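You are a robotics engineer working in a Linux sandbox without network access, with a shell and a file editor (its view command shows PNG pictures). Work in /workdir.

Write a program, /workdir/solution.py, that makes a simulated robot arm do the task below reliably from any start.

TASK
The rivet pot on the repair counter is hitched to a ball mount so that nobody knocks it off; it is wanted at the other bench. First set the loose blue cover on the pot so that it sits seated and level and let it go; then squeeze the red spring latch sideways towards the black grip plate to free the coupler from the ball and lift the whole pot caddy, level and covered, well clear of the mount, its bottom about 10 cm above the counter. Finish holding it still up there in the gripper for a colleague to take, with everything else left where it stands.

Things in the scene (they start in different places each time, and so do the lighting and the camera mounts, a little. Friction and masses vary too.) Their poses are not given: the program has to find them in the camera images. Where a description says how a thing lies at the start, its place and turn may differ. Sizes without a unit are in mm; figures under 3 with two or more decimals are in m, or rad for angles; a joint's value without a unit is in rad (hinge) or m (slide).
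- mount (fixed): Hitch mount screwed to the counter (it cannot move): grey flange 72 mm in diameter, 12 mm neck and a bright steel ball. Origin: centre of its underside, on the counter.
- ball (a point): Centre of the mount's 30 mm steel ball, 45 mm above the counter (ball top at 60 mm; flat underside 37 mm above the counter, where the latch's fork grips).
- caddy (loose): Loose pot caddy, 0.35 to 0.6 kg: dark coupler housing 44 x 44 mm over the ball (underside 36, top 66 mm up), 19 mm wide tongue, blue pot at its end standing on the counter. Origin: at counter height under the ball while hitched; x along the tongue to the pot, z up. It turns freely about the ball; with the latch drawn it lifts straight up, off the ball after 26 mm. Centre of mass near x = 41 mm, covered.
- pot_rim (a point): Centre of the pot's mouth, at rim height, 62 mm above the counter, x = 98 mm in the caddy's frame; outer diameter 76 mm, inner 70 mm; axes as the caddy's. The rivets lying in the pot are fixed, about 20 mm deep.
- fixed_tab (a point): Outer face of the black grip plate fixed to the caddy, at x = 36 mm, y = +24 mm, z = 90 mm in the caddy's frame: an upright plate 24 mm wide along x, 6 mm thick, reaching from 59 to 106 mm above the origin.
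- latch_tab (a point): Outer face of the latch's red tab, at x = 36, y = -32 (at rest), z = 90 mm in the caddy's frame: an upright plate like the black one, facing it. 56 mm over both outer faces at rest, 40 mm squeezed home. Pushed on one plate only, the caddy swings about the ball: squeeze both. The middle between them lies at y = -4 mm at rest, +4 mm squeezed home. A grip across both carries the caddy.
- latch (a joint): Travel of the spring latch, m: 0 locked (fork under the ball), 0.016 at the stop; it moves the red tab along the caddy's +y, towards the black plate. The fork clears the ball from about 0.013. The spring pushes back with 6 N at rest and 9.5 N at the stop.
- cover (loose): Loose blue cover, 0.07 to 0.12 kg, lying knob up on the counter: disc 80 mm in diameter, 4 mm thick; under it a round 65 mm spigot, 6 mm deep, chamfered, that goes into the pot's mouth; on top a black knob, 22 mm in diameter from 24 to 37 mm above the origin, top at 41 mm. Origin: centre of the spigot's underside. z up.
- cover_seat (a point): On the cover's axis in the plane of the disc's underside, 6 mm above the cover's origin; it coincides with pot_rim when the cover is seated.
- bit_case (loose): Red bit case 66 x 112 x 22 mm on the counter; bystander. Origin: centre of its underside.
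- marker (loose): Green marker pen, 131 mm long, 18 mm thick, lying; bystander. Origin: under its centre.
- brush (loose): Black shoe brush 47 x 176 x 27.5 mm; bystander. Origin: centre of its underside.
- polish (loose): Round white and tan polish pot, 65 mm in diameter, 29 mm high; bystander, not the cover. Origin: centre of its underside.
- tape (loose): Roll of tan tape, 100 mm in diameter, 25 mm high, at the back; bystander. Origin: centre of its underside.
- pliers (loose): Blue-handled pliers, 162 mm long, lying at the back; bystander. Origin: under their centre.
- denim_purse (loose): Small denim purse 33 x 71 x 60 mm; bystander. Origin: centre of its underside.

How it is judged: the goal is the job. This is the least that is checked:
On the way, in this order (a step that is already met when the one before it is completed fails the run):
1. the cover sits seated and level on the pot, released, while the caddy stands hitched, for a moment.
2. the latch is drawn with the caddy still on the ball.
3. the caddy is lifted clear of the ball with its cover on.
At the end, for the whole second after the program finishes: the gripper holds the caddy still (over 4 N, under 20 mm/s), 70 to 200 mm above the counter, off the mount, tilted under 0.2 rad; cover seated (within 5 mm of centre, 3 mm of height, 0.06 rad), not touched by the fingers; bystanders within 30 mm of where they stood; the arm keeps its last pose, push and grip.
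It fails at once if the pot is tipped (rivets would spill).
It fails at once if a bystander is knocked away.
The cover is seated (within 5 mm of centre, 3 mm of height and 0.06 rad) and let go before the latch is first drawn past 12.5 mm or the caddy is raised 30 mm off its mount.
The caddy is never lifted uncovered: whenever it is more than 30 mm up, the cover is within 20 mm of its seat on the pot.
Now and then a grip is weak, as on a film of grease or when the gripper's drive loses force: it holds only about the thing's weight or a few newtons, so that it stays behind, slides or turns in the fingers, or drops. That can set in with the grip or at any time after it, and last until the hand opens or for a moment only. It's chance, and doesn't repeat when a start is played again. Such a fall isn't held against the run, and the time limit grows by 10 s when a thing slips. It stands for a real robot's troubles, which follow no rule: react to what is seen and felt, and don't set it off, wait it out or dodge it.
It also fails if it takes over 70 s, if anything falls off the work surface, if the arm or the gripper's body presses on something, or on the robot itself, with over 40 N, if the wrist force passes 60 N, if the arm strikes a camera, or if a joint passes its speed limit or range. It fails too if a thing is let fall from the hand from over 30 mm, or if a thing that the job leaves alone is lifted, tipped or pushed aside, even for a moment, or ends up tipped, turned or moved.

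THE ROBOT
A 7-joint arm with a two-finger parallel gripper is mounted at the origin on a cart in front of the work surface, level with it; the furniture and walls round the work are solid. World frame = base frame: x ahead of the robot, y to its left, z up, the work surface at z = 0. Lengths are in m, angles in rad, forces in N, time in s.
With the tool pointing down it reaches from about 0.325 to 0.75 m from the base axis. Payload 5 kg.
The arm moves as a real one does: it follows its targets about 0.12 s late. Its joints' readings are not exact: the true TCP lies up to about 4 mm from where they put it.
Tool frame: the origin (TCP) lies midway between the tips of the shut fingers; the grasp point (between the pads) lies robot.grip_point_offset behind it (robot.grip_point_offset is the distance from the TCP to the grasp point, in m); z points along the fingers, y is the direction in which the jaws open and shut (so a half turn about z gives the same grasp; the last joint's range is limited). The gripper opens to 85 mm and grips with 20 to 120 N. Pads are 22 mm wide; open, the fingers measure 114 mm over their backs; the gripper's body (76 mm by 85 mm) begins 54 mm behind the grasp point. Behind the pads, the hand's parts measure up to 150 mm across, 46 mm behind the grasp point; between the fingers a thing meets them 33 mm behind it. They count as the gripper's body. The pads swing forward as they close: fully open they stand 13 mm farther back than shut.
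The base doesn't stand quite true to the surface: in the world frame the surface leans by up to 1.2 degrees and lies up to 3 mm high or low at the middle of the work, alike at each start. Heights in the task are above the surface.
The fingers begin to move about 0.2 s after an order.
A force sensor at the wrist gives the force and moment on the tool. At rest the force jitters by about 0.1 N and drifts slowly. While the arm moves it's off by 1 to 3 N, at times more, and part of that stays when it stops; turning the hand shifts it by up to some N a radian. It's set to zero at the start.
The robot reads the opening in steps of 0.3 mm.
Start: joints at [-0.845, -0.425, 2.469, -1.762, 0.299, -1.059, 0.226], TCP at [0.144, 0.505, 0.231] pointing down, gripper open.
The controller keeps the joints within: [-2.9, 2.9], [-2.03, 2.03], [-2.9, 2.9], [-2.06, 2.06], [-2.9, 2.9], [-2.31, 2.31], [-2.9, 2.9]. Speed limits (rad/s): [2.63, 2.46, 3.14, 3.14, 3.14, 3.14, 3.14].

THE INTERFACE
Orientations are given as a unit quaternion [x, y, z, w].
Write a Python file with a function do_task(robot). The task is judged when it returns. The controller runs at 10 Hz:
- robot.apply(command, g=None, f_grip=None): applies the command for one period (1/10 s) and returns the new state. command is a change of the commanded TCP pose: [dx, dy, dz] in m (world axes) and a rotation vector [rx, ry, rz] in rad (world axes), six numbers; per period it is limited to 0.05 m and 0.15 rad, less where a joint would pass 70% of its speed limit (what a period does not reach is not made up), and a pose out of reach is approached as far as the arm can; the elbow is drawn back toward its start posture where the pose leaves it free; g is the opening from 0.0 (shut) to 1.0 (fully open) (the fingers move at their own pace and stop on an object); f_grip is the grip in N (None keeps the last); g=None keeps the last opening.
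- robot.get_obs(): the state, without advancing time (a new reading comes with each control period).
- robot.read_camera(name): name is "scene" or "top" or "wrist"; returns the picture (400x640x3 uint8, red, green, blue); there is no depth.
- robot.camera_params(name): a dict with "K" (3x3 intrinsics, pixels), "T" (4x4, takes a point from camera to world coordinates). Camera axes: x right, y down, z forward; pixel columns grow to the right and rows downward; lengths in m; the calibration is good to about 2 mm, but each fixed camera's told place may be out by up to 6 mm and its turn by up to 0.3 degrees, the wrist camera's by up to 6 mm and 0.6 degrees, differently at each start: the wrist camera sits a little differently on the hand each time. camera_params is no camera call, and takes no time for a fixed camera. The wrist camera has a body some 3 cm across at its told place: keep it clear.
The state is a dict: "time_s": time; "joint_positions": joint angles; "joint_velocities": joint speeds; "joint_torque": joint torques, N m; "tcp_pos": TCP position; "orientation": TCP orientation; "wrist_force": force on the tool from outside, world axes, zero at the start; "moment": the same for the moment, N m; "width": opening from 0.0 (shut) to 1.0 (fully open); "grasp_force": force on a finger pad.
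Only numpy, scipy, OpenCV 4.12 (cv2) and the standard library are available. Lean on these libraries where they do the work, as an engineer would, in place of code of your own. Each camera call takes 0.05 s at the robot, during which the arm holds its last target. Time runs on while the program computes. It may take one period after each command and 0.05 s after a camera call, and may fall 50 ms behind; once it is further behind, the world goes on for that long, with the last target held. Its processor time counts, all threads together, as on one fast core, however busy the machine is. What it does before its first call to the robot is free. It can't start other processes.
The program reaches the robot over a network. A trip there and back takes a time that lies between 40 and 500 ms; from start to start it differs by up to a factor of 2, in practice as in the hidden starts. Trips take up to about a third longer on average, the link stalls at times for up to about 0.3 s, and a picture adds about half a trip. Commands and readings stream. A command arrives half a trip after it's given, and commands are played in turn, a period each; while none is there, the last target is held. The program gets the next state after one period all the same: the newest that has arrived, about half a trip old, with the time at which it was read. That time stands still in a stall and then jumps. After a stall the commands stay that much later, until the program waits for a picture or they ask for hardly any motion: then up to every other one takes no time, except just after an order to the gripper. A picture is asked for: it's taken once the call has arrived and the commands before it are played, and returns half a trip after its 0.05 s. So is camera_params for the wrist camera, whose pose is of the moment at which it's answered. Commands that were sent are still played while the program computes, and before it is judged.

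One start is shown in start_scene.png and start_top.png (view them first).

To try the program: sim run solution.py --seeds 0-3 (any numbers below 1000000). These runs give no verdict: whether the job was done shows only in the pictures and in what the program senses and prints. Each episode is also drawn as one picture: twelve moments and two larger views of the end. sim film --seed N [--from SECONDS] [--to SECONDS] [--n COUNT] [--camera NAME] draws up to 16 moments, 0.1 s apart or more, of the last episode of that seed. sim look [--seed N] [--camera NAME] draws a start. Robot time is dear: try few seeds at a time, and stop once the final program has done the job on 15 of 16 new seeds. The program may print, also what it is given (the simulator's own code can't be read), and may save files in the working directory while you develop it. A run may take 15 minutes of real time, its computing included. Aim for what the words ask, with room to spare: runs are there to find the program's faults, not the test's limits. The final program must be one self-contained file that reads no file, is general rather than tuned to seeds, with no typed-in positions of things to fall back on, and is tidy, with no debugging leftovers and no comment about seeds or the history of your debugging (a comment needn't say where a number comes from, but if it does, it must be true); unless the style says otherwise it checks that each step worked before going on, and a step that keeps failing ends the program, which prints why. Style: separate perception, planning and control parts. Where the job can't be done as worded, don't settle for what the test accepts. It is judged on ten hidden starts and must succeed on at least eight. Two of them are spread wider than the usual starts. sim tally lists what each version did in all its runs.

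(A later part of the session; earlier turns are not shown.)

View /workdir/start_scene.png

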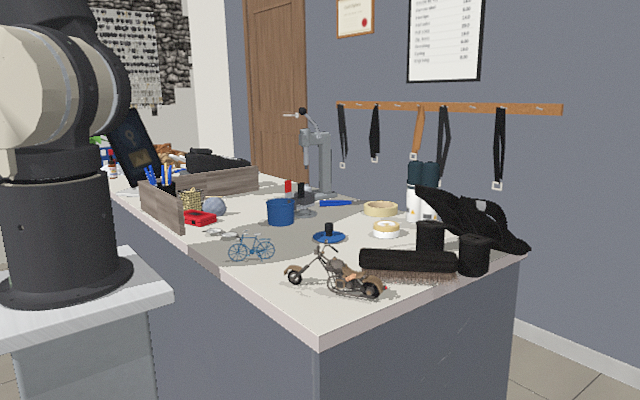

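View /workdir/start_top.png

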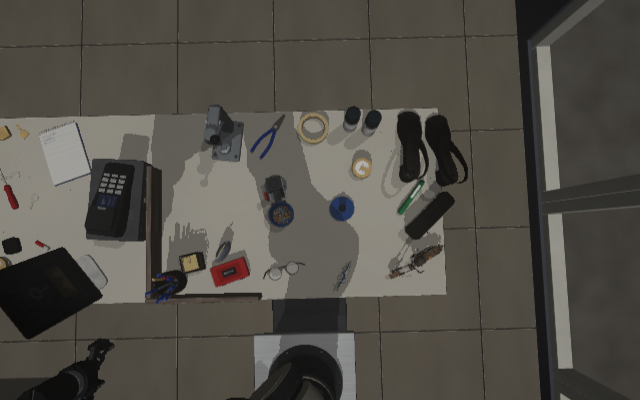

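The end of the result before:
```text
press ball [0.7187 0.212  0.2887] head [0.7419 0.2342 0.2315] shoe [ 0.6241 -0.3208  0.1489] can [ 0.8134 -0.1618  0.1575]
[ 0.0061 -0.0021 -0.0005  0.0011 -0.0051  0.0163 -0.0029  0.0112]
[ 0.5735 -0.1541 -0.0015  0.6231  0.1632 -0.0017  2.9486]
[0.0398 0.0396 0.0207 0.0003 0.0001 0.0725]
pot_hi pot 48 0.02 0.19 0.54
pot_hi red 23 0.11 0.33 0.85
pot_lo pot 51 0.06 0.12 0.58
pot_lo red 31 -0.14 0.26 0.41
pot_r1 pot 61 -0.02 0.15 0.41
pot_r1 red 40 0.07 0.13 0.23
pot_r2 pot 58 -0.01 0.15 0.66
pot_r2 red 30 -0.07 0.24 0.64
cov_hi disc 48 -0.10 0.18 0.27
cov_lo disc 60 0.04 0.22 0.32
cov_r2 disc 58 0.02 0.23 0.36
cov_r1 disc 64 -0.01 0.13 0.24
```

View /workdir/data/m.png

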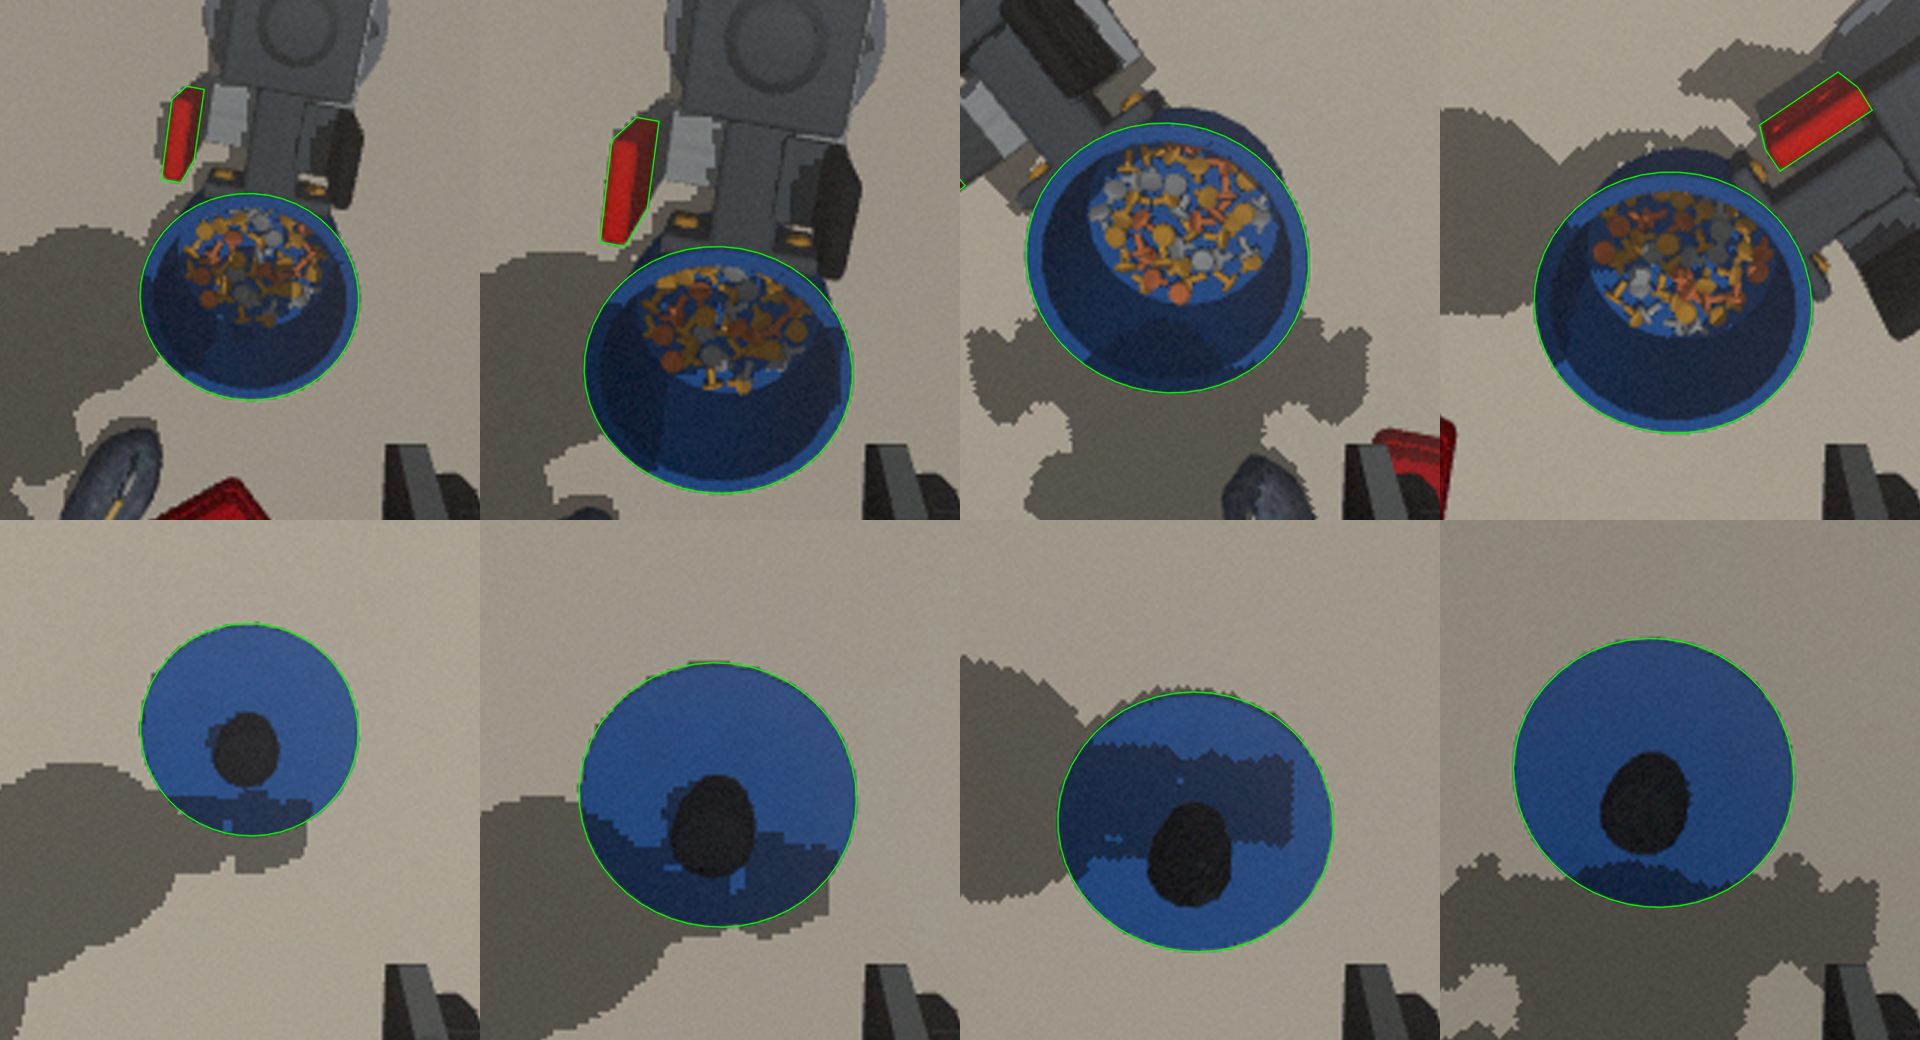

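```bash
cd /workdir; cat > solution.py <<'E'
"""Cover the rivet pot, draw the spring latch and lift the pot caddy off its ball mount.

Perception finds the cover and the caddy roughly by colour, then fits their known
outlines to wrist pictures, correcting the wrist camera's mounting in the same fit.
Planning turns object poses into hand poses.  Control streams the motions and watches
force and grip.  The job strings these together and checks every step.

Poses are 4x4 matrices; lengths are in m, angles in rad, forces in N, times in s.
"""
from collections import namedtuple

import cv2
import numpy as np
from scipy.optimize import least_squares
from scipy.spatial.transform import Rotation


class StepFailed(Exception):
    """A step did not have the effect it should have had."""


# ======================================================================= geometry

def pose(position=(0, 0, 0), rotvec=(0, 0, 0)):
    T = np.eye(4)
    T[:3, :3] = cv2.Rodrigues(np.array(rotvec, float))[0]
    T[:3, 3] = position
    return T


def transform(T, points):
    return np.asarray(points) @ T[:3, :3].T + T[:3, 3]


def shifted(T, dx=0.0, dy=0.0, dz=0.0):
    """T moved along the world axes."""
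    return pose((dx, dy, dz)) @ T


def rotation_between(A, B):
    """World rotation vector that turns A into B."""
    return Rotation.from_matrix(B[:3, :3] @ A[:3, :3].T).as_rotvec()


def distance(A, B):
    return np.linalg.norm(A[:3, 3] - B[:3, 3])


def tilt_between(A, B):
    return np.arccos(np.clip(A[:3, 2] @ B[:3, 2], -1, 1))


def heading(T):
    return np.arctan2(T[1, 0], T[0, 0])


def ring(radius, z, x=0.0, n=64):
    a = np.linspace(0, 2 * np.pi, n, endpoint=False)
    return np.c_[x + radius * np.cos(a), radius * np.sin(a), np.full(n, z)]


def grid(xs, ys, zs):
    return np.array([(x, y, z) for x in xs for y in ys for z in zs], float)


POT_X, RIM_Z = 0.098, 0.062             # pot's mouth in the caddy's frame
SPIGOT_DEPTH = 0.006
SEAT = pose((POT_X, 0, RIM_Z - SPIGOT_DEPTH))   # seated cover in the caddy's frame
PLATE_Y, TAB_Y, TAB_TOP = 0.024, -0.032, 0.106  # outer faces of plate and tab, their top
LATCH_TRAVEL = 0.016
KNOB_WIDTH = 0.022
FULL_OPENING = 0.085


# ===================================================================== perception

# A convex piece of a thing: its vertices, its colour, and the height in the thing's
# frame below which its outline is not to be trusted.
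Part = namedtuple("Part", "points colour z_min")

DISC = Part(np.r_[ring(0.0398, 0.006), ring(0.0398, 0.010)], "blue", 0.0)
KNOB = Part(np.r_[ring(0.008, 0.010), ring(0.011, 0.024), ring(0.011, 0.037),
                  ring(0.008, 0.041)], "dark", 0.0235)
POT = Part(np.r_[ring(0.0396, RIM_Z, POT_X), ring(0.0396, 0.059, POT_X),
                 ring(0.038, 0.0, POT_X)], "blue", 0.0585)
TAB = Part(grid((0.0243, 0.0477), (TAB_Y, TAB_Y + 0.006), (0.0725, TAB_TOP)), "red", 0.0)
PLATE = Part(grid((0.0243, 0.0477), (PLATE_Y - 0.006, PLATE_Y), (0.059, TAB_TOP)), "dark", 0.075)
HOUSING = Part(grid((-0.022, 0.022), (-0.022, 0.022), (0.036, 0.066)), "dark", 0.055)
DRAWN_TAB = TAB._replace(points=TAB.points + (0, LATCH_TRAVEL, 0))

COVER_PARTS = (DISC, KNOB)
OPEN_CADDY_PARTS = (POT, TAB, PLATE, HOUSING)
COVERED_CADDY_PARTS = (TAB, PLATE, HOUSING)


def has_colour(rgb, colour):
    """Colour tests on white-balanced pixels, in which the counter has the value 1."""
    r, g, b = rgb[..., 0], rgb[..., 1], rgb[..., 2]
    total = r + g + b + 0.1
    if colour == "blue":
        return b - r > 0.19 * total
    if colour == "red":
        return r - np.maximum(g, b) > 0.25 * total
    return total < {"dark": 1.9, "black": 0.95}[colour]


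class View:
    """A picture, white-balanced on the counter, and the pose of its camera's carrier."""

    def __init__(self, image, K, carrier):
        self.K, self.carrier = np.array(K), np.array(carrier)
        pixels = image[80:300:4, 160:480:4].reshape(-1, 3).astype(np.float32)
        level = pixels.sum(1)
        low, high = np.percentile(level, (65, 90))
        self.rgb = image.astype(np.float32) / np.median(pixels[(level >= low) & (level <= high)], 0)

    def project(self, to_camera, points):
        q = transform(to_camera, points) @ self.K.T
        return q[..., :2] / np.maximum(q[..., 2:], 1e-3)

    def sample(self, uv):
        uv = uv.astype(np.float32)
        return cv2.remap(self.rgb, uv[..., 0], uv[..., 1], cv2.INTER_LINEAR, borderValue=(1, 1, 1))

    def colour_share(self, mounting, poses, points, colour):
        """For each pose, the share of the points that are seen in the colour."""
        world = np.einsum("nij,pj->npi", poses[:, :3, :3], points) + poses[:, None, :3, 3]
        uv = self.project(np.linalg.inv(self.carrier @ mounting), world)
        return has_colour(self.sample(uv), colour).mean(1)


class FloorPlan:
    """A view redrawn as a map of the level plane at height z, within the arm's reach."""
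    CELL = 0.003
    XS, YS = np.arange(0.2, 0.9, CELL), np.arange(-0.5, 0.5, CELL)

    def __init__(self, view, mounting, z):
        x, y = np.meshgrid(self.XS, self.YS, indexing="ij")
        self.points = np.dstack([x, y, np.full_like(x, z)])
        self.rgb = view.sample(view.project(np.linalg.inv(view.carrier @ mounting), self.points))

    def ring_share(self, colour, inner, outer):
        k = np.arange(-int(outer / self.CELL), int(outer / self.CELL) + 1) * self.CELL
        r = np.hypot(*np.meshgrid(k, k))
        kernel = ((r >= inner) & (r <= outer)).astype(np.float32)
        return cv2.filter2D(has_colour(self.rgb, colour).astype(np.float32), -1, kernel / kernel.sum())

    def peaks(self, score, count):
        """The best (score, point) pairs, at least 50 mm apart."""
        score = score.copy()
        for _ in range(count):
            index = np.unravel_index(score.argmax(), score.shape)
            yield score[index], self.points[index]
            score[np.linalg.norm(self.points - self.points[index], axis=2) < 0.05] = -1


def spot_cover(view, mounting, heights=(0.010,)):
    """Rough pose of the cover: a filled blue disc with a black knob."""
    found = []
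    for z in heights:
        plan = FloorPlan(view, mounting, z)
        score = (plan.ring_share("blue", 0.014, 0.038) - 0.7 * plan.ring_share("blue", 0.043, 0.052)
                 + 0.3 * plan.ring_share("black", 0, 0.010))
        found += plan.peaks(score, 1)
    score, centre = max(found, key=lambda f: f[0])
    if score < 0.6:
        raise StepFailed("the cover is not in sight")
    return pose(centre - (0, 0, 0.010))


def spot_caddy(view, mounting, cover):
    """Rough pose of the open caddy: a blue ring with a small red tab and a dark housing."""
    plan = FloorPlan(view, mounting, RIM_Z)
    score = plan.ring_share("blue", 0.031, 0.039) - plan.ring_share("blue", 0.046, 0.054)
    score[np.linalg.norm(plan.points[..., :2] - cover[:2, 3], axis=2) < 0.05] = -1
    turns = np.array([pose(rotvec=(0, 0, a)) @ pose((-POT_X, 0, -RIM_Z))
                      for a in np.arange(-np.pi, np.pi, 0.03)])
    tab = grid((0.028, 0.036, 0.044), (-0.031, -0.029, -0.027), (0.09, 0.104))
    body = np.r_[grid((-0.016, 0, 0.016), (-0.016, 0, 0.016), (0.066,)),
                 grid((0.03, 0.04, 0.05), (0, 0.02), (0.066,))]
    found = []
    for ring_score, centre in plan.peaks(score, 3):
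        poses = pose(centre) @ turns
        total = (2 * ring_score + view.colour_share(mounting, poses, tab, "red")
                 + view.colour_share(mounting, poses, body, "dark")
                 - 2 * view.colour_share(mounting, poses, body, "red"))
        found.append((total.max(), poses[total.argmax()]))
    score, caddy = max(found, key=lambda f: f[0])
    if score < 1.8:
        raise StepFailed("the caddy is not in sight")
    return caddy


def spot_tall_things(view, mounting):
    """Places of black things, taken to be as tall as the hand's wide parts are high."""
    plan = FloorPlan(view, mounting, 0.11)
    black = cv2.morphologyEx(has_colour(plan.rgb, "black").astype(np.uint8), cv2.MORPH_OPEN, np.ones((2, 2)))
    return plan.points[black > 0][:, :2]


def find_edges(view, to_camera, part, reach):
    """Search across the part's expected outline, up to `reach` pixels, for its real edge.

    Returns outline points (thing's frame), edge pixels, outward normals, share found.
    """
    uv = view.project(to_camera, part.points)
    hull = cv2.convexHull(uv.astype(np.float32), returnPoints=False)[:, 0]
    hull = np.r_[hull, hull[0]]
    sides = np.diff(uv[hull], axis=0)
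    lengths = np.linalg.norm(sides, axis=1) + 1e-9
    ends = np.r_[0, np.cumsum(lengths)]
    along = np.linspace(0, ends[-1], int(np.clip(ends[-1] / 3, 12, 120)), endpoint=False)
    side = np.searchsorted(ends, along, "right") - 1
    points = np.column_stack([np.interp(along, ends, c) for c in part.points[hull].T])
    normals = (sides[side] / lengths[side, None])[:, ::-1] * (1, -1)
    expected = view.project(to_camera, points)

    offsets = np.arange(-reach - 2, reach + 2.1, 0.5)
    middles = offsets[:-1] + 0.25
    rgb = view.sample(expected[:, None] + normals[:, None] * offsets[:, None])
    inside = has_colour(rgb, part.colour)
    if part.colour == "dark":
        level = np.log(rgb.max(2) + 0.1)
        rise = np.roll(level, -2, 1)[:, :-1] - np.roll(level, 1, 1)[:, :-1]
        steepest = (rise >= np.roll(rise, 1, 1)) & (rise >= np.roll(rise, -1, 1))
        edge = steepest & (rise > 0.2) & np.roll(inside, 3, 1)[:, :-1]
    else:
        edge = inside[:, :-1] & ~inside[:, 1:]
    cost = np.where(edge & (np.abs(middles) < reach), np.abs(middles), np.inf)
    window = np.clip(cost.argmin(1), 3, len(middles) - 4)[:, None] + np.arange(-3, 4)
    contrast = np.take_along_axis((np.diff(rgb, axis=1) ** 2).sum(2), window, 1) + 1e-9
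    edges = expected + normals * np.average(middles[window], 1, contrast)[:, None]

    usable = points[:, 2] >= part.z_min
    found = usable & np.isfinite(cost.min(1))
    return points[found], edges[found], normals[found], found.sum() / max(usable.sum(), 1)


class Estimate:
    """A pose to be fitted: first guess and its spread along and about its own axes.

    A held thing's pose is relative to the hand, any other's to the world.
    """

    def __init__(self, guess, spread, held=False):
        self.guess, self.pose = guess, guess
        self.spread, self.held = np.array(spread, float), held
        self.support = {}       # colour -> share of that colour's outline that was found


Sighting = namedtuple("Sighting", "view thing parts")


def fit(sightings, mounting, reaches=(12, 6, 3, 2), calibrate=False):
    """Move the sighted things, and if asked the camera's mounting, onto the edges seen."""
    free = list({id(s.thing): s.thing for s in sightings}.values()) + [mounting] * calibrate
    spread = np.array([e.spread for e in free])

    def to_camera(sighting):
        carrier = np.eye(4) if sighting.thing.held else sighting.view.carrier
        return np.linalg.inv(carrier @ mounting.pose) @ sighting.thing.pose

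    def assign(x):
        for estimate, step in zip(free, x.reshape(-1, 6) * spread):
            estimate.pose = estimate.guess @ pose(step[:3], step[3:])

    def residuals(x, matches, scale):
        assign(x)
        gaps = np.concatenate([((s.view.project(to_camera(s), points) - edges) * normals).sum(1)
                               for s, (points, edges, normals) in matches])
        return np.r_[scale * np.arcsinh(gaps / scale) / 0.6, x]

    offsets = [np.linalg.inv(e.guess) @ e.pose for e in free]
    x = (np.array([np.r_[T[:3, 3], rotation_between(np.eye(4), T)] for T in offsets]) / spread).ravel()
    for reach in reaches:
        matches = []
        for s in sightings:
            # Dark edges abound, so they only count once the coloured parts are in place.
            found = [find_edges(s.view, to_camera(s), part, reach)[:3] for part in s.parts
                     if part.colour != "dark" or reach <= 6]
            matches.append((s, [np.concatenate(column) for column in zip(*found)]))
        x = least_squares(residuals, x, args=(matches, max(reach / 6, 0.4)), max_nfev=6, ftol=1e-3).x
        assign(x)

    shares = {}
    for s in sightings:
        for part in s.parts:
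            shares.setdefault((s.thing, part.colour), []).append(find_edges(s.view, to_camera(s), part, 1.5)[3])
    for (thing, colour), values in shares.items():
        thing.support[colour] = np.mean(values)


def require(thing, name, **least):
    """Accept a fit only if enough of each colour's outline was found."""
    for colour, share in least.items():
        if thing.support[colour] < share:
            raise StepFailed(f"the {name} is not where it was expected")


# ======================================================================= planning

KNOB_GRASP_Z = 0.019            # TCP above the cover's origin
TAB_GRASP = (0.038, 0.069)      # TCP's x and z in the caddy's frame, near the centre of mass
CARRY_GAP = 0.016               # spigot above the rim while the cover is carried
LIFT_STAGES = (0.012, 0.036, 0.103)
TRAVEL_Z = 0.15


def hand_down(xy, z, yaw):
    return pose((xy[0], xy[1], z), (0, 0, yaw)) @ np.diag([1.0, -1, -1, 1])


def hand_on_caddy(caddy, x, y, z):
    """Jaws across the tongue, camera on the ball's side."""
    return caddy @ pose((x, y, z)) @ np.diag([-1.0, 1, -1, 1])


def hand_on_tabs(caddy, opening):
    """The hand's pose that keeps one pad on the black plate at this opening."""
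    opening = np.clip(opening, PLATE_Y - TAB_Y - LATCH_TRAVEL, PLATE_Y - TAB_Y)
    return hand_on_caddy(caddy, TAB_GRASP[0], PLATE_Y - opening / 2, TAB_GRASP[1])


def aligned(T, axis, pivot):
    """T turned the shortest way, about one of its points, until its z lies along axis."""
    turn = Rotation.align_vectors([axis], [T[:3, 2]])[0].as_rotvec()
    centre = transform(T, pivot)
    return pose(centre, turn) @ pose(-centre) @ T


def hand_on_knob(cover, yaw, height=0.0):
    tcp = transform(cover, (0, 0, KNOB_GRASP_Z + height))
    return aligned(hand_down(tcp, tcp[2], yaw), -cover[:3, 2], (0, 0, 0))


def hand_placing(in_hand, target, yaw):
    """The hand's pose that puts the held, round cover on the target."""
    hand = hand_down((0, 0), 0, yaw)
    cover = aligned(hand @ in_hand, target[:3, 2], (0, 0, 0))
    cover[:3, 3] = target[:3, 3]
    return cover @ np.linalg.inv(in_hand)


def placing_yaw(caddy):
    return heading(hand_on_caddy(caddy, 0, 0, 0))


def choose_knob_yaw(cover, caddy, tall_things):
    """The yaw that leaves the hand's wide parts and the camera most room at the knob."""
    others = tall_things[np.linalg.norm(tall_things - cover[:2, 3], axis=1) > 0.035]
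    obstacles = np.r_[others, transform(caddy, np.r_[TAB.points, PLATE.points])[:, :2]] - cover[:2, 3]
    obstacles = obstacles[np.linalg.norm(obstacles, axis=1) < 0.2]

    def merit(yaw):
        local = obstacles @ pose(rotvec=(0, 0, yaw))[:2, :2]
        to_hand = np.linalg.norm(np.maximum(np.abs(local) - (0.038, 0.07), 0), axis=1)
        to_camera = np.linalg.norm(local - (0.084, -0.022), axis=1) - 0.005
        return np.min(np.minimum(to_hand, to_camera), initial=0.04) - 0.005 * abs(yaw - placing_yaw(caddy))

    return max(np.arange(-1.0, 1.8, 0.1), key=merit)


def place_beside_pot(caddy, cover):
    """Where the carried cover pauses: beside the pot, on a path that misses the tabs."""
    local = transform(np.linalg.inv(caddy), cover[:3, 3]) - (POT_X, 0, 0)
    bearing = np.clip(abs(np.arctan2(local[1], local[0])), 1.0, 1.6) * (1 if local[1] >= 0 else -1)
    return caddy @ SEAT @ pose((0.095 * np.cos(bearing), 0.095 * np.sin(bearing), SPIGOT_DEPTH + CARRY_GAP))


# ======================================================================== control

PERIOD = 0.1


class Arm:
    """Streams smooth motions and gripper orders, and keeps track of the commanded pose."""

    def __init__(self, robot):
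        self.robot = robot
        self.state = robot.get_obs()
        self.target = self.measured()
        params = robot.camera_params("wrist")
        self.wrist_K = params["K"]
        self.told_mounting = np.linalg.inv(self.target) @ np.array(params["T"])

    def measured(self):
        return pose(self.state["tcp_pos"], Rotation.from_quat(self.state["orientation"]).as_rotvec())

    def opening(self):
        return self.state["width"] * FULL_OPENING

    def force(self):
        return np.array(self.state["wrist_force"])

    def step(self, target=None, opening=None, grip=None):
        target = self.target if target is None else target
        command = np.r_[target[:3, 3] - self.target[:3, 3], rotation_between(self.target, target)]
        self.state = self.robot.apply(command, None if opening is None else opening / FULL_OPENING, grip)
        self.target = target

    def wait(self, seconds, until=lambda: False):
        for _ in range(round(seconds / PERIOD)):
            if until():
                return True
            self.step()
        return until()

    def move(self, goal, speed=0.25, opening=None, stop=lambda: False):
        """Straight, eased move at a mean speed; False if `stop` cut it short."""
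        start, turn = self.target, rotation_between(self.target, goal)
        length = distance(start, goal)
        duration = max(length / speed, np.linalg.norm(turn) / 0.95, 2.4 * np.sqrt(length), PERIOD)
        for s in np.linspace(0, 1, int(np.ceil(duration / PERIOD)) + 1)[1:]:
            s = s * s * (3 - 2 * s)
            target = pose(rotvec=s * turn) @ start
            target[:3, 3] = (1 - s) * start[:3, 3] + s * goal[:3, 3]
            self.step(target, opening)
            opening = None
            if stop():
                return False
        return True

    def arrived(self):
        return distance(self.measured(), self.target) < 0.0012

    def look(self):
        """A wrist picture with the pose it was taken from, the arm all but still."""
        self.wait(0.3)
        for _ in range(4):
            image = self.robot.read_camera("wrist")
            self.state = self.robot.get_obs()
            if distance(self.measured(), self.target) < 0.003 and np.abs(self.state["joint_velocities"]).max() < 0.08:
                break
            self.wait(0.2)
        return View(image, self.wrist_K, self.measured())

    def overview(self):
        params = self.robot.camera_params("top")
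        return View(self.robot.read_camera("top"), params["K"], params["T"])


# ======================================================================== the job

KNOB_OPENING, KNOB_GRIP = 0.050, 40.0
TAB_OPENING, TAB_GRIP = 0.076, 80.0


class Job:
    def __init__(self, robot):
        self.arm = Arm(robot)
        self.mounting = Estimate(self.arm.told_mounting, [0.0035] * 3 + [0.007] * 3)
        self.sightings = []

    def survey(self):
        arm = self.arm
        top = arm.overview()
        cover = spot_cover(top, np.eye(4))
        caddy = spot_caddy(top, np.eye(4), cover)
        self.tall_things = spot_tall_things(top, np.eye(4))
        spread = (0.02, 0.02, 0.004, 0.012, 0.012)
        self.cover = Estimate(cover, spread + (0.001,))
        self.caddy = Estimate(caddy, spread + (0.2,))

        above = hand_on_caddy(caddy, 0.075, 0, TRAVEL_Z)
        arm.move(shifted(above, dz=arm.target[2, 3] - TRAVEL_Z), opening=KNOB_OPENING)
        self.sight(self.caddy, OPEN_CADDY_PARTS)
        arm.move(hand_on_caddy(self.caddy.pose, 0.075, 0, 0.135))
        self.sight(self.caddy, OPEN_CADDY_PARTS)
        require(self.caddy, "caddy", blue=0.5, red=0.5)

        yaw = choose_knob_yaw(cover, self.caddy.pose, self.tall_things)
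        for turned in (yaw + (1.3 if yaw < 0.5 else -1.3), yaw):
            arm.move(hand_down(self.cover.pose[:2, 3], TRAVEL_Z, turned))
            self.sight(self.cover, COVER_PARTS)
        require(self.cover, "cover", blue=0.5)
        arm.move(hand_on_knob(self.cover.pose, yaw, 0.04))
        self.sight(self.cover, COVER_PARTS)
        return yaw

    def sight(self, thing, parts):
        sighting = Sighting(self.arm.look(), thing, parts)
        fit([sighting], self.mounting, (24, 12, 6))
        self.sightings.append(sighting)
        fit(self.sightings, self.mounting, (5, 2), calibrate=True)
        LOG("sight", self, thing)

    def pick_cover(self, yaw):
        arm = self.arm
        grasp = hand_on_knob(self.cover.pose, yaw)
        arm.move(grasp, 0.08)
        arm.wait(0.1)
        arm.step(opening=0.0, grip=KNOB_GRIP)
        arm.wait(2.0, lambda: arm.state["grasp_force"] > 10)
        LOG("knob", self)
        return np.linalg.inv(grasp) @ self.cover.pose

    def place_cover(self, in_hand):
        arm = self.arm
        caddy = self.caddy.pose
        yaw = placing_yaw(caddy)
        beside = hand_placing(in_hand, place_beside_pot(caddy, self.cover.pose), yaw)
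        arm.move(shifted(arm.target, dz=beside[2, 3] - arm.target[2, 3]))
        arm.move(beside)
        held = Estimate(in_hand, (0.005, 0.005, 0.005, 0.05, 0.05, 0.001), held=True)
        view = arm.look()
        fit([Sighting(view, held, (DISC,))], self.mounting)
        LOG("held", self, held)
        self.sightings.append(Sighting(view, self.caddy, OPEN_CADDY_PARTS))
        fit(self.sightings, self.mounting, (5, 2), calibrate=True)
        fit([Sighting(view, held, (DISC,))], self.mounting)
        LOG("held", self, held)
        LOG("caddy", self, self.caddy)
        seat = hand_placing(held.pose, self.caddy.pose @ SEAT, yaw)
        arm.move(shifted(seat, dz=SPIGOT_DEPTH + CARRY_GAP))
        arm.look()
        arm.move(shifted(seat, dz=0.008), 0.05)
        arm.wait(0.4)
        rest = arm.force()
        for i in range(26):
            arm.step(shifted(arm.target, dz=-0.0005))
            print("seat", np.round((arm.target[2, 3] - seat[2, 3]) * 1e3, 2), np.round((arm.measured()[:3, 3] - seat[:3, 3]) * 1e3, 2), np.round(arm.force() - rest, 1))
            if arm.force()[2] - rest[2] > 8:
                break
        arm.step(opening=KNOB_OPENING)
        arm.wait(2.0, lambda: arm.opening() > KNOB_WIDTH + 0.012)
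        arm.move(hand_on_caddy(self.caddy.pose, POT_X, 0, 0.125))

    def lift(self):
        arm = self.arm
        view = arm.look()
        cover = Estimate(self.caddy.pose @ SEAT, (0.005, 0.005, 0.005, 0.1, 0.1, 0.001))
        fit([Sighting(view, cover, COVER_PARTS)], self.mounting)
        LOG("seated", self, cover)
        arm.move(shifted(hand_on_tabs(self.caddy.pose, 1), dz=0.05), opening=TAB_OPENING)
        caddy = Estimate(self.caddy.pose, (0.002, 0.002, 0.002, 0.005, 0.005, 0.05))
        fit([Sighting(view, caddy, COVERED_CADDY_PARTS), Sighting(arm.look(), caddy, COVERED_CADDY_PARTS)], self.mounting)
        LOG("caddy", self, caddy)
        arm.move(hand_on_tabs(caddy.pose, 1), 0.08)
        arm.look()
        rest = arm.force()
        openings = np.r_[np.linspace(0.066, 0.058, 3), np.arange(0.056, 0.0385, -0.002)]
        for opening in openings:
            arm.step(hand_on_tabs(caddy.pose, opening + 0.002), opening, TAB_GRIP)
            print("sq", round(opening, 4), round(arm.opening(), 4), round(arm.state["grasp_force"], 1), np.round(arm.force() - rest, 1))
        arm.step(hand_on_tabs(caddy.pose, 0), 0.0)
        for i in range(12):
            arm.step()
            print("sq", round(arm.opening(), 4), round(arm.state["grasp_force"], 1), np.round(arm.force() - rest, 1), np.round((arm.measured()[:3, 3] - arm.target[:3, 3]) * 1e3, 2))
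        grasp = arm.target
        in_hand = np.linalg.inv(grasp) @ caddy.pose
        for z in (0,) + LIFT_STAGES:
            arm.move(shifted(grasp, dz=z), 0.04, stop=lambda: print("up", round(arm.opening(), 4), round(arm.state["grasp_force"], 1), np.round(arm.force() - rest, 1), np.round((arm.measured()[:3, 3] - grasp[:3, 3]) * 1e3, 2)))
            held = Estimate(in_hand, (0.005, 0.002, 0.01, 0.01, 0.1, 0.01), held=True)
            fit([Sighting(arm.look(), held, (DRAWN_TAB, HOUSING))], self.mounting)
            LOG("lift", self, held)
            print(np.round(arm.force() - rest, 1))

    def run(self):
        yaw = self.survey()
        self.place_cover(self.pick_cover(yaw))
        self.lift()


def do_task(robot):
    try:
        Job(robot).run()
    except StepFailed as failure:
        print(f"Stopped: {failure}.")
E
cat > dev/wrap.py <<'E'

# ---------------------------------------------------------------- development wrapper
import pickle, time, traceback, os
np.set_printoptions(precision=2,suppress=True,linewidth=170)
def _d(e):
    T=np.linalg.inv(e.guess)@e.pose
    return 'd %s mm %s mrad'%(T[:3,3]*1e3,rotation_between(np.eye(4),T)*1e3)
def LOG(tag,job,e=None):
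    a=job.arm
    print('%.1f'%a.state['time_s'],tag,'w %.1f gf %.0f'%(a.opening()*1e3,a.state['grasp_force']),'' if e is None else '%s p %s %s'%(_d(e),e.pose[:3,3]*1e3,{k:round(float(v),2) for k,v in e.support.items()}),'| HE',_d(job.mounting) if tag=='sight' else '')
class Rec:
    def __init__(s,r): s.r=r;s.log=[];s.shots=[];s.grip_point_offset=r.grip_point_offset
    def get_obs(s): return s.r.get_obs()
    def camera_params(s,n): return s.r.camera_params(n)
    def apply(s,c,g=None,f=None):
        o=s.r.apply(c,g,f);s.log.append((c,g,f,o));return o
    def read_camera(s,n):
        im=s.r.read_camera(n);s.shots.append(dict(cam=n,im=im,o=s.r.get_obs(),cp=s.r.camera_params(n) if n!='wrist' else None));return im
_do=do_task
def do_task(robot):
    r=Rec(robot);jobs=[];init=Job.__init__
    def I(s,x): jobs.append(s);init(s,x)
    Job.__init__=I
    try:_do(r)
    except Exception: traceback.print_exc(); print(traceback.format_exc())
    Job.__init__=init
    j=jobs[0];name='data/run_%d.pkl'%(time.time()*10%1e7)
    q=np.array([l[3]['joint_positions'] for l in r.log]);print(name,'q',q.min(0),q.max(0),'cpu',time.process_time())
    pickle.dump(dict(shots=r.shots,log=r.log,K=j.arm.wrist_K,H0=j.arm.told_mounting,H=j.mounting.pose,caddy=j.caddy.pose,cover=j.cover.pose),open(name,'wb'))
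E
cat > dev/topcheck.py <<'E'
import sys;sys.path.insert(0,'.')
from solution import *
import pickle,glob,time
sh,_=pickle.load(open('data/p1_5227.pkl','rb'));cp=sh[0]['cp'];out=[]
for f in sorted(glob.glob('data/top_*.png'),key=lambda f:int(f[9:-4]))[int(sys.argv[1]):][:24]:
    im=cv2.imread(f);t=time.process_time();v=View(im[...,::-1],cp['K'],cp['T']);I=np.eye(4);Ti=np.linalg.inv(cp['T'])
    c=spot_cover(v,I);d=spot_caddy(v,I,c);tall=spot_tall_things(v,I);y=choose_knob_yaw(c,d,tall)
    print(f,c[:2,3].round(3),d[:2,3].round(3),round(placing_yaw(d),2),round(y,1),round(time.process_time()-t,2))
    for u in v.project(Ti,np.c_[tall,np.full(len(tall),.11)]).astype(int): im[min(u[1],399),min(u[0],639)]=(120,0,120)
    for T,p in ((c,DISC.points),(d,POT.points),(d,HOUSING.points),(d,TAB.points),(hand_on_knob(c,y),np.r_[grid((-.038,.038),(-.07,.07),(-.09,)),[[.084,.022,-.14]]])):
        cv2.polylines(im,[cv2.convexHull(v.project(Ti@T,p).round().astype('i4'))],True,(0,255,0))
    out.append(im[90:310,150:450])
cv2.imwrite('data/m.png',np.vstack([np.hstack(out[i*6:i*6+6]) for i in range(4)]))
E
python3 dev/topcheck.py 0
```

View /workdir/data/m.png

```text
data/top_4.png [ 0.5   -0.149] [0.514 0.148] -0.34 -0.3 0.09
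data/top_5.png [ 0.548 -0.134] [0.547 0.097] 0.09 0.1 0.08
data/top_6.png [ 0.602 -0.128] [0.494 0.162] -0.22 -0.2 0.08
data/top_7.png [ 0.524 -0.128] [0.512 0.202] 0.18 0.2 0.08
data/top_8.png [ 0.533 -0.038] [0.562 0.178] 0.0 -0.0 0.08
data/top_9.png [ 0.503 -0.254] [0.597 0.089] 0.45 1.4 0.08
data/top_10.png [ 0.515 -0.23 ] [0.622 0.038] -0.43 0.8 0.08
data/top_11.png [ 0.518 -0.266] [0.572 0.111] -0.22 -1.0 0.08
data/top_12.png [ 0.476 -0.233] [0.632 0.153] -0.22 0.8 0.08
data/top_13.png [ 0.476 -0.131] [0.639 0.145] -0.58 -0.6 0.08
data/top_14.png [ 0.494 -0.101] [0.591 0.078] 0.27 0.3 0.08
data/top_15.png [ 0.383 -0.254] [0.564 0.054] -0.13 1.7 0.08
data/top_16.png [ 0.497 -0.14 ] [0.553 0.152] 0.42 0.4 0.08
data/top_17.png [ 0.473 -0.134] [0.55  0.166] 0.0 -0.0 0.07
data/top_18.png [ 0.47  -0.191] [ 0.677 -0.012] 0.33 0.2 0.07
data/top_19.png [ 0.569 -0.152] [0.513 0.145] 0.15 0.1 0.07
data/top_20.png [ 0.431 -0.197] [0.562 0.018] 0.57 0.6 0.07
data/top_21.png [ 0.44  -0.122] [0.498 0.073] -0.28 -0.3 0.07
data/top_22.png [ 0.539 -0.161] [0.594 0.176] 0.39 0.4 0.07
data/top_23.png [ 0.638 -0.182] [0.621 0.196] -0.37 1.0 0.07
data/top_24.png [ 0.575 -0.182] [0.652 0.052] 0.51 0.5 0.05
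data/top_25.png [ 0.407 -0.191] [0.637 0.201] 0.24 1.7 0.05
data/top_26.png [ 0.557 -0.218] [0.561 0.094] 0.12 1.7 0.08
data/top_27.png [ 0.671 -0.125] [0.536 0.027] 0.33 -0.8 0.08
```

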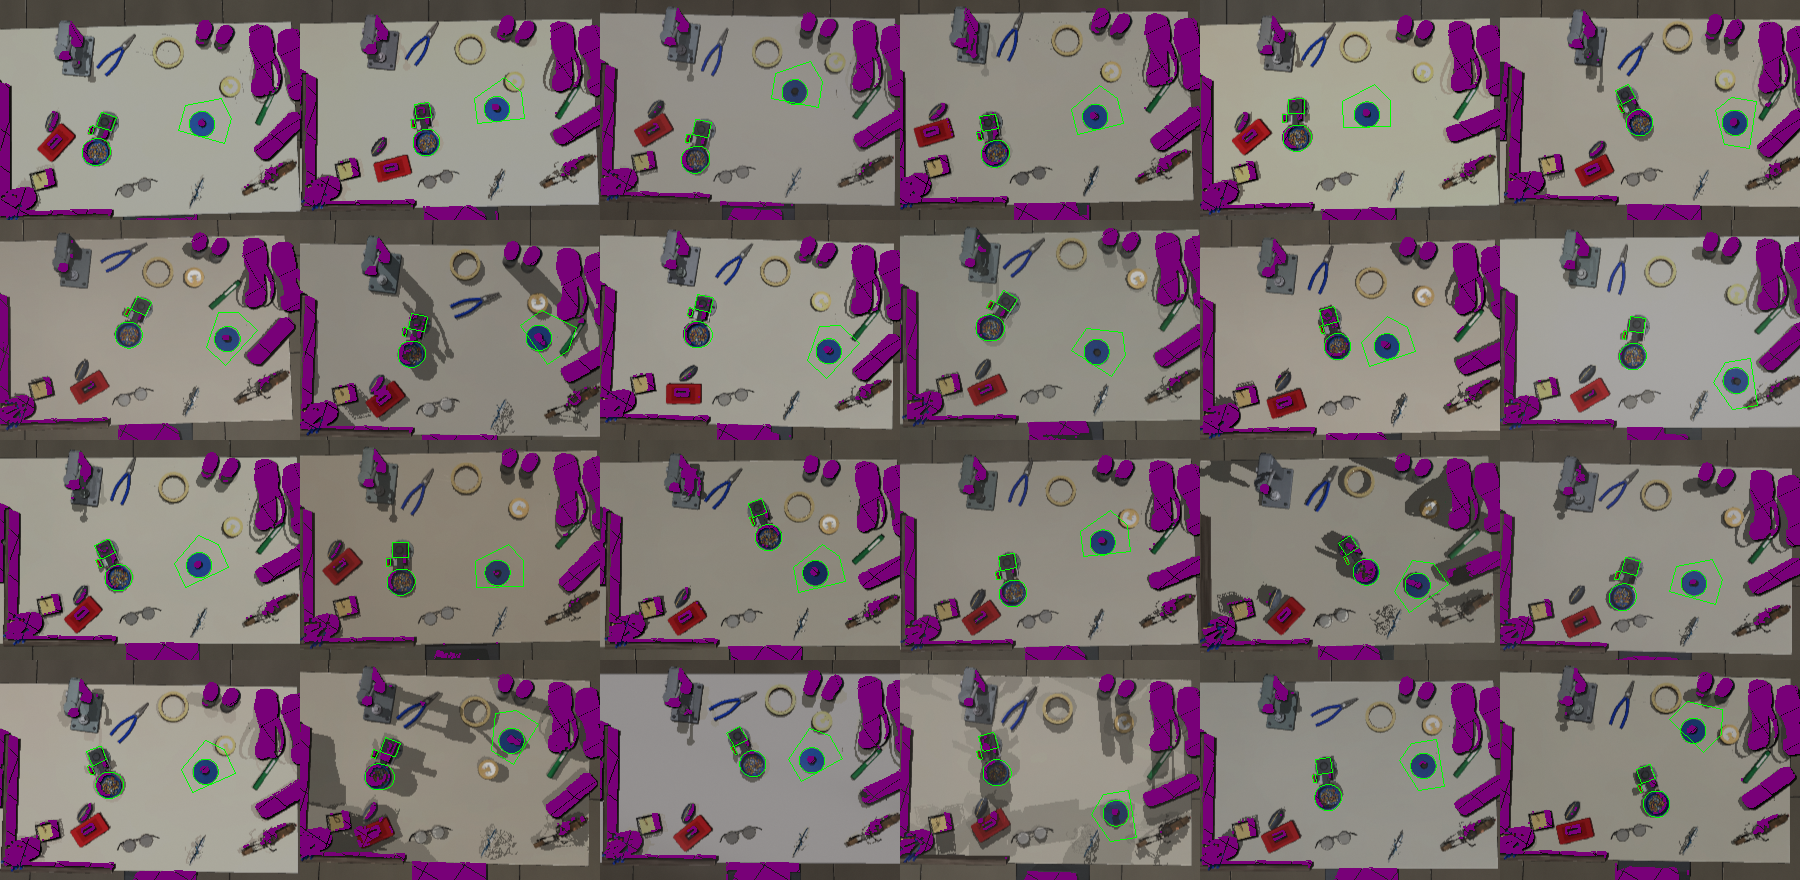

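```bash
cd /workdir; cat > dev/go.sh <<'E'
#!/bin/bash
cd /workdir; cat solution.py dev/wrap.py $2 > dev/trial.py; sim run dev/trial.py --seeds $1
E
chmod +x dev/go.sh; dev/go.sh 2
```

```text
seed 2: ran (5.44 s, 0.05 s of it while the program computed)
  peaks (forces smoothed over 0.04 s; joint_speed as a share of its limit): {'wrist_N': 1.16, 'joint_speed': 0.51}
  printed:
    2.9 sight w 50.0 gf 0 d [0. 0. 0.] mm [ 0.  0. -0.] mrad p [553.29  34.02   0.  ] {'blue': 0.14, 'red': 0.0, 'dark': 0.16} | HE d [0. 0. 0.] mm [ 0. -0.  0.] mrad
    4.1 sight w 50.0 gf 0 d [0. 0. 0.] mm [0. 0. 0.] mrad p [553.29  34.02   0.  ] {'blue': 0.14, 'red': 0.0, 'dark': 0.11} | HE d [ 0. -0.  0.] mm [ 0. -0.  0.] mrad
    Stopped: the caddy is not where it was expected.
    data/run_2249681.pkl q [-1.91 -0.7   1.78 -2.06  0.23 -1.1   0.1 ] [-0.69 -0.22  2.47 -1.76  0.73 -0.85  0.44] cpu 0.619486844
seed 2 drawn, picture: /workdir/pics/film_3_2.png
1 run
```

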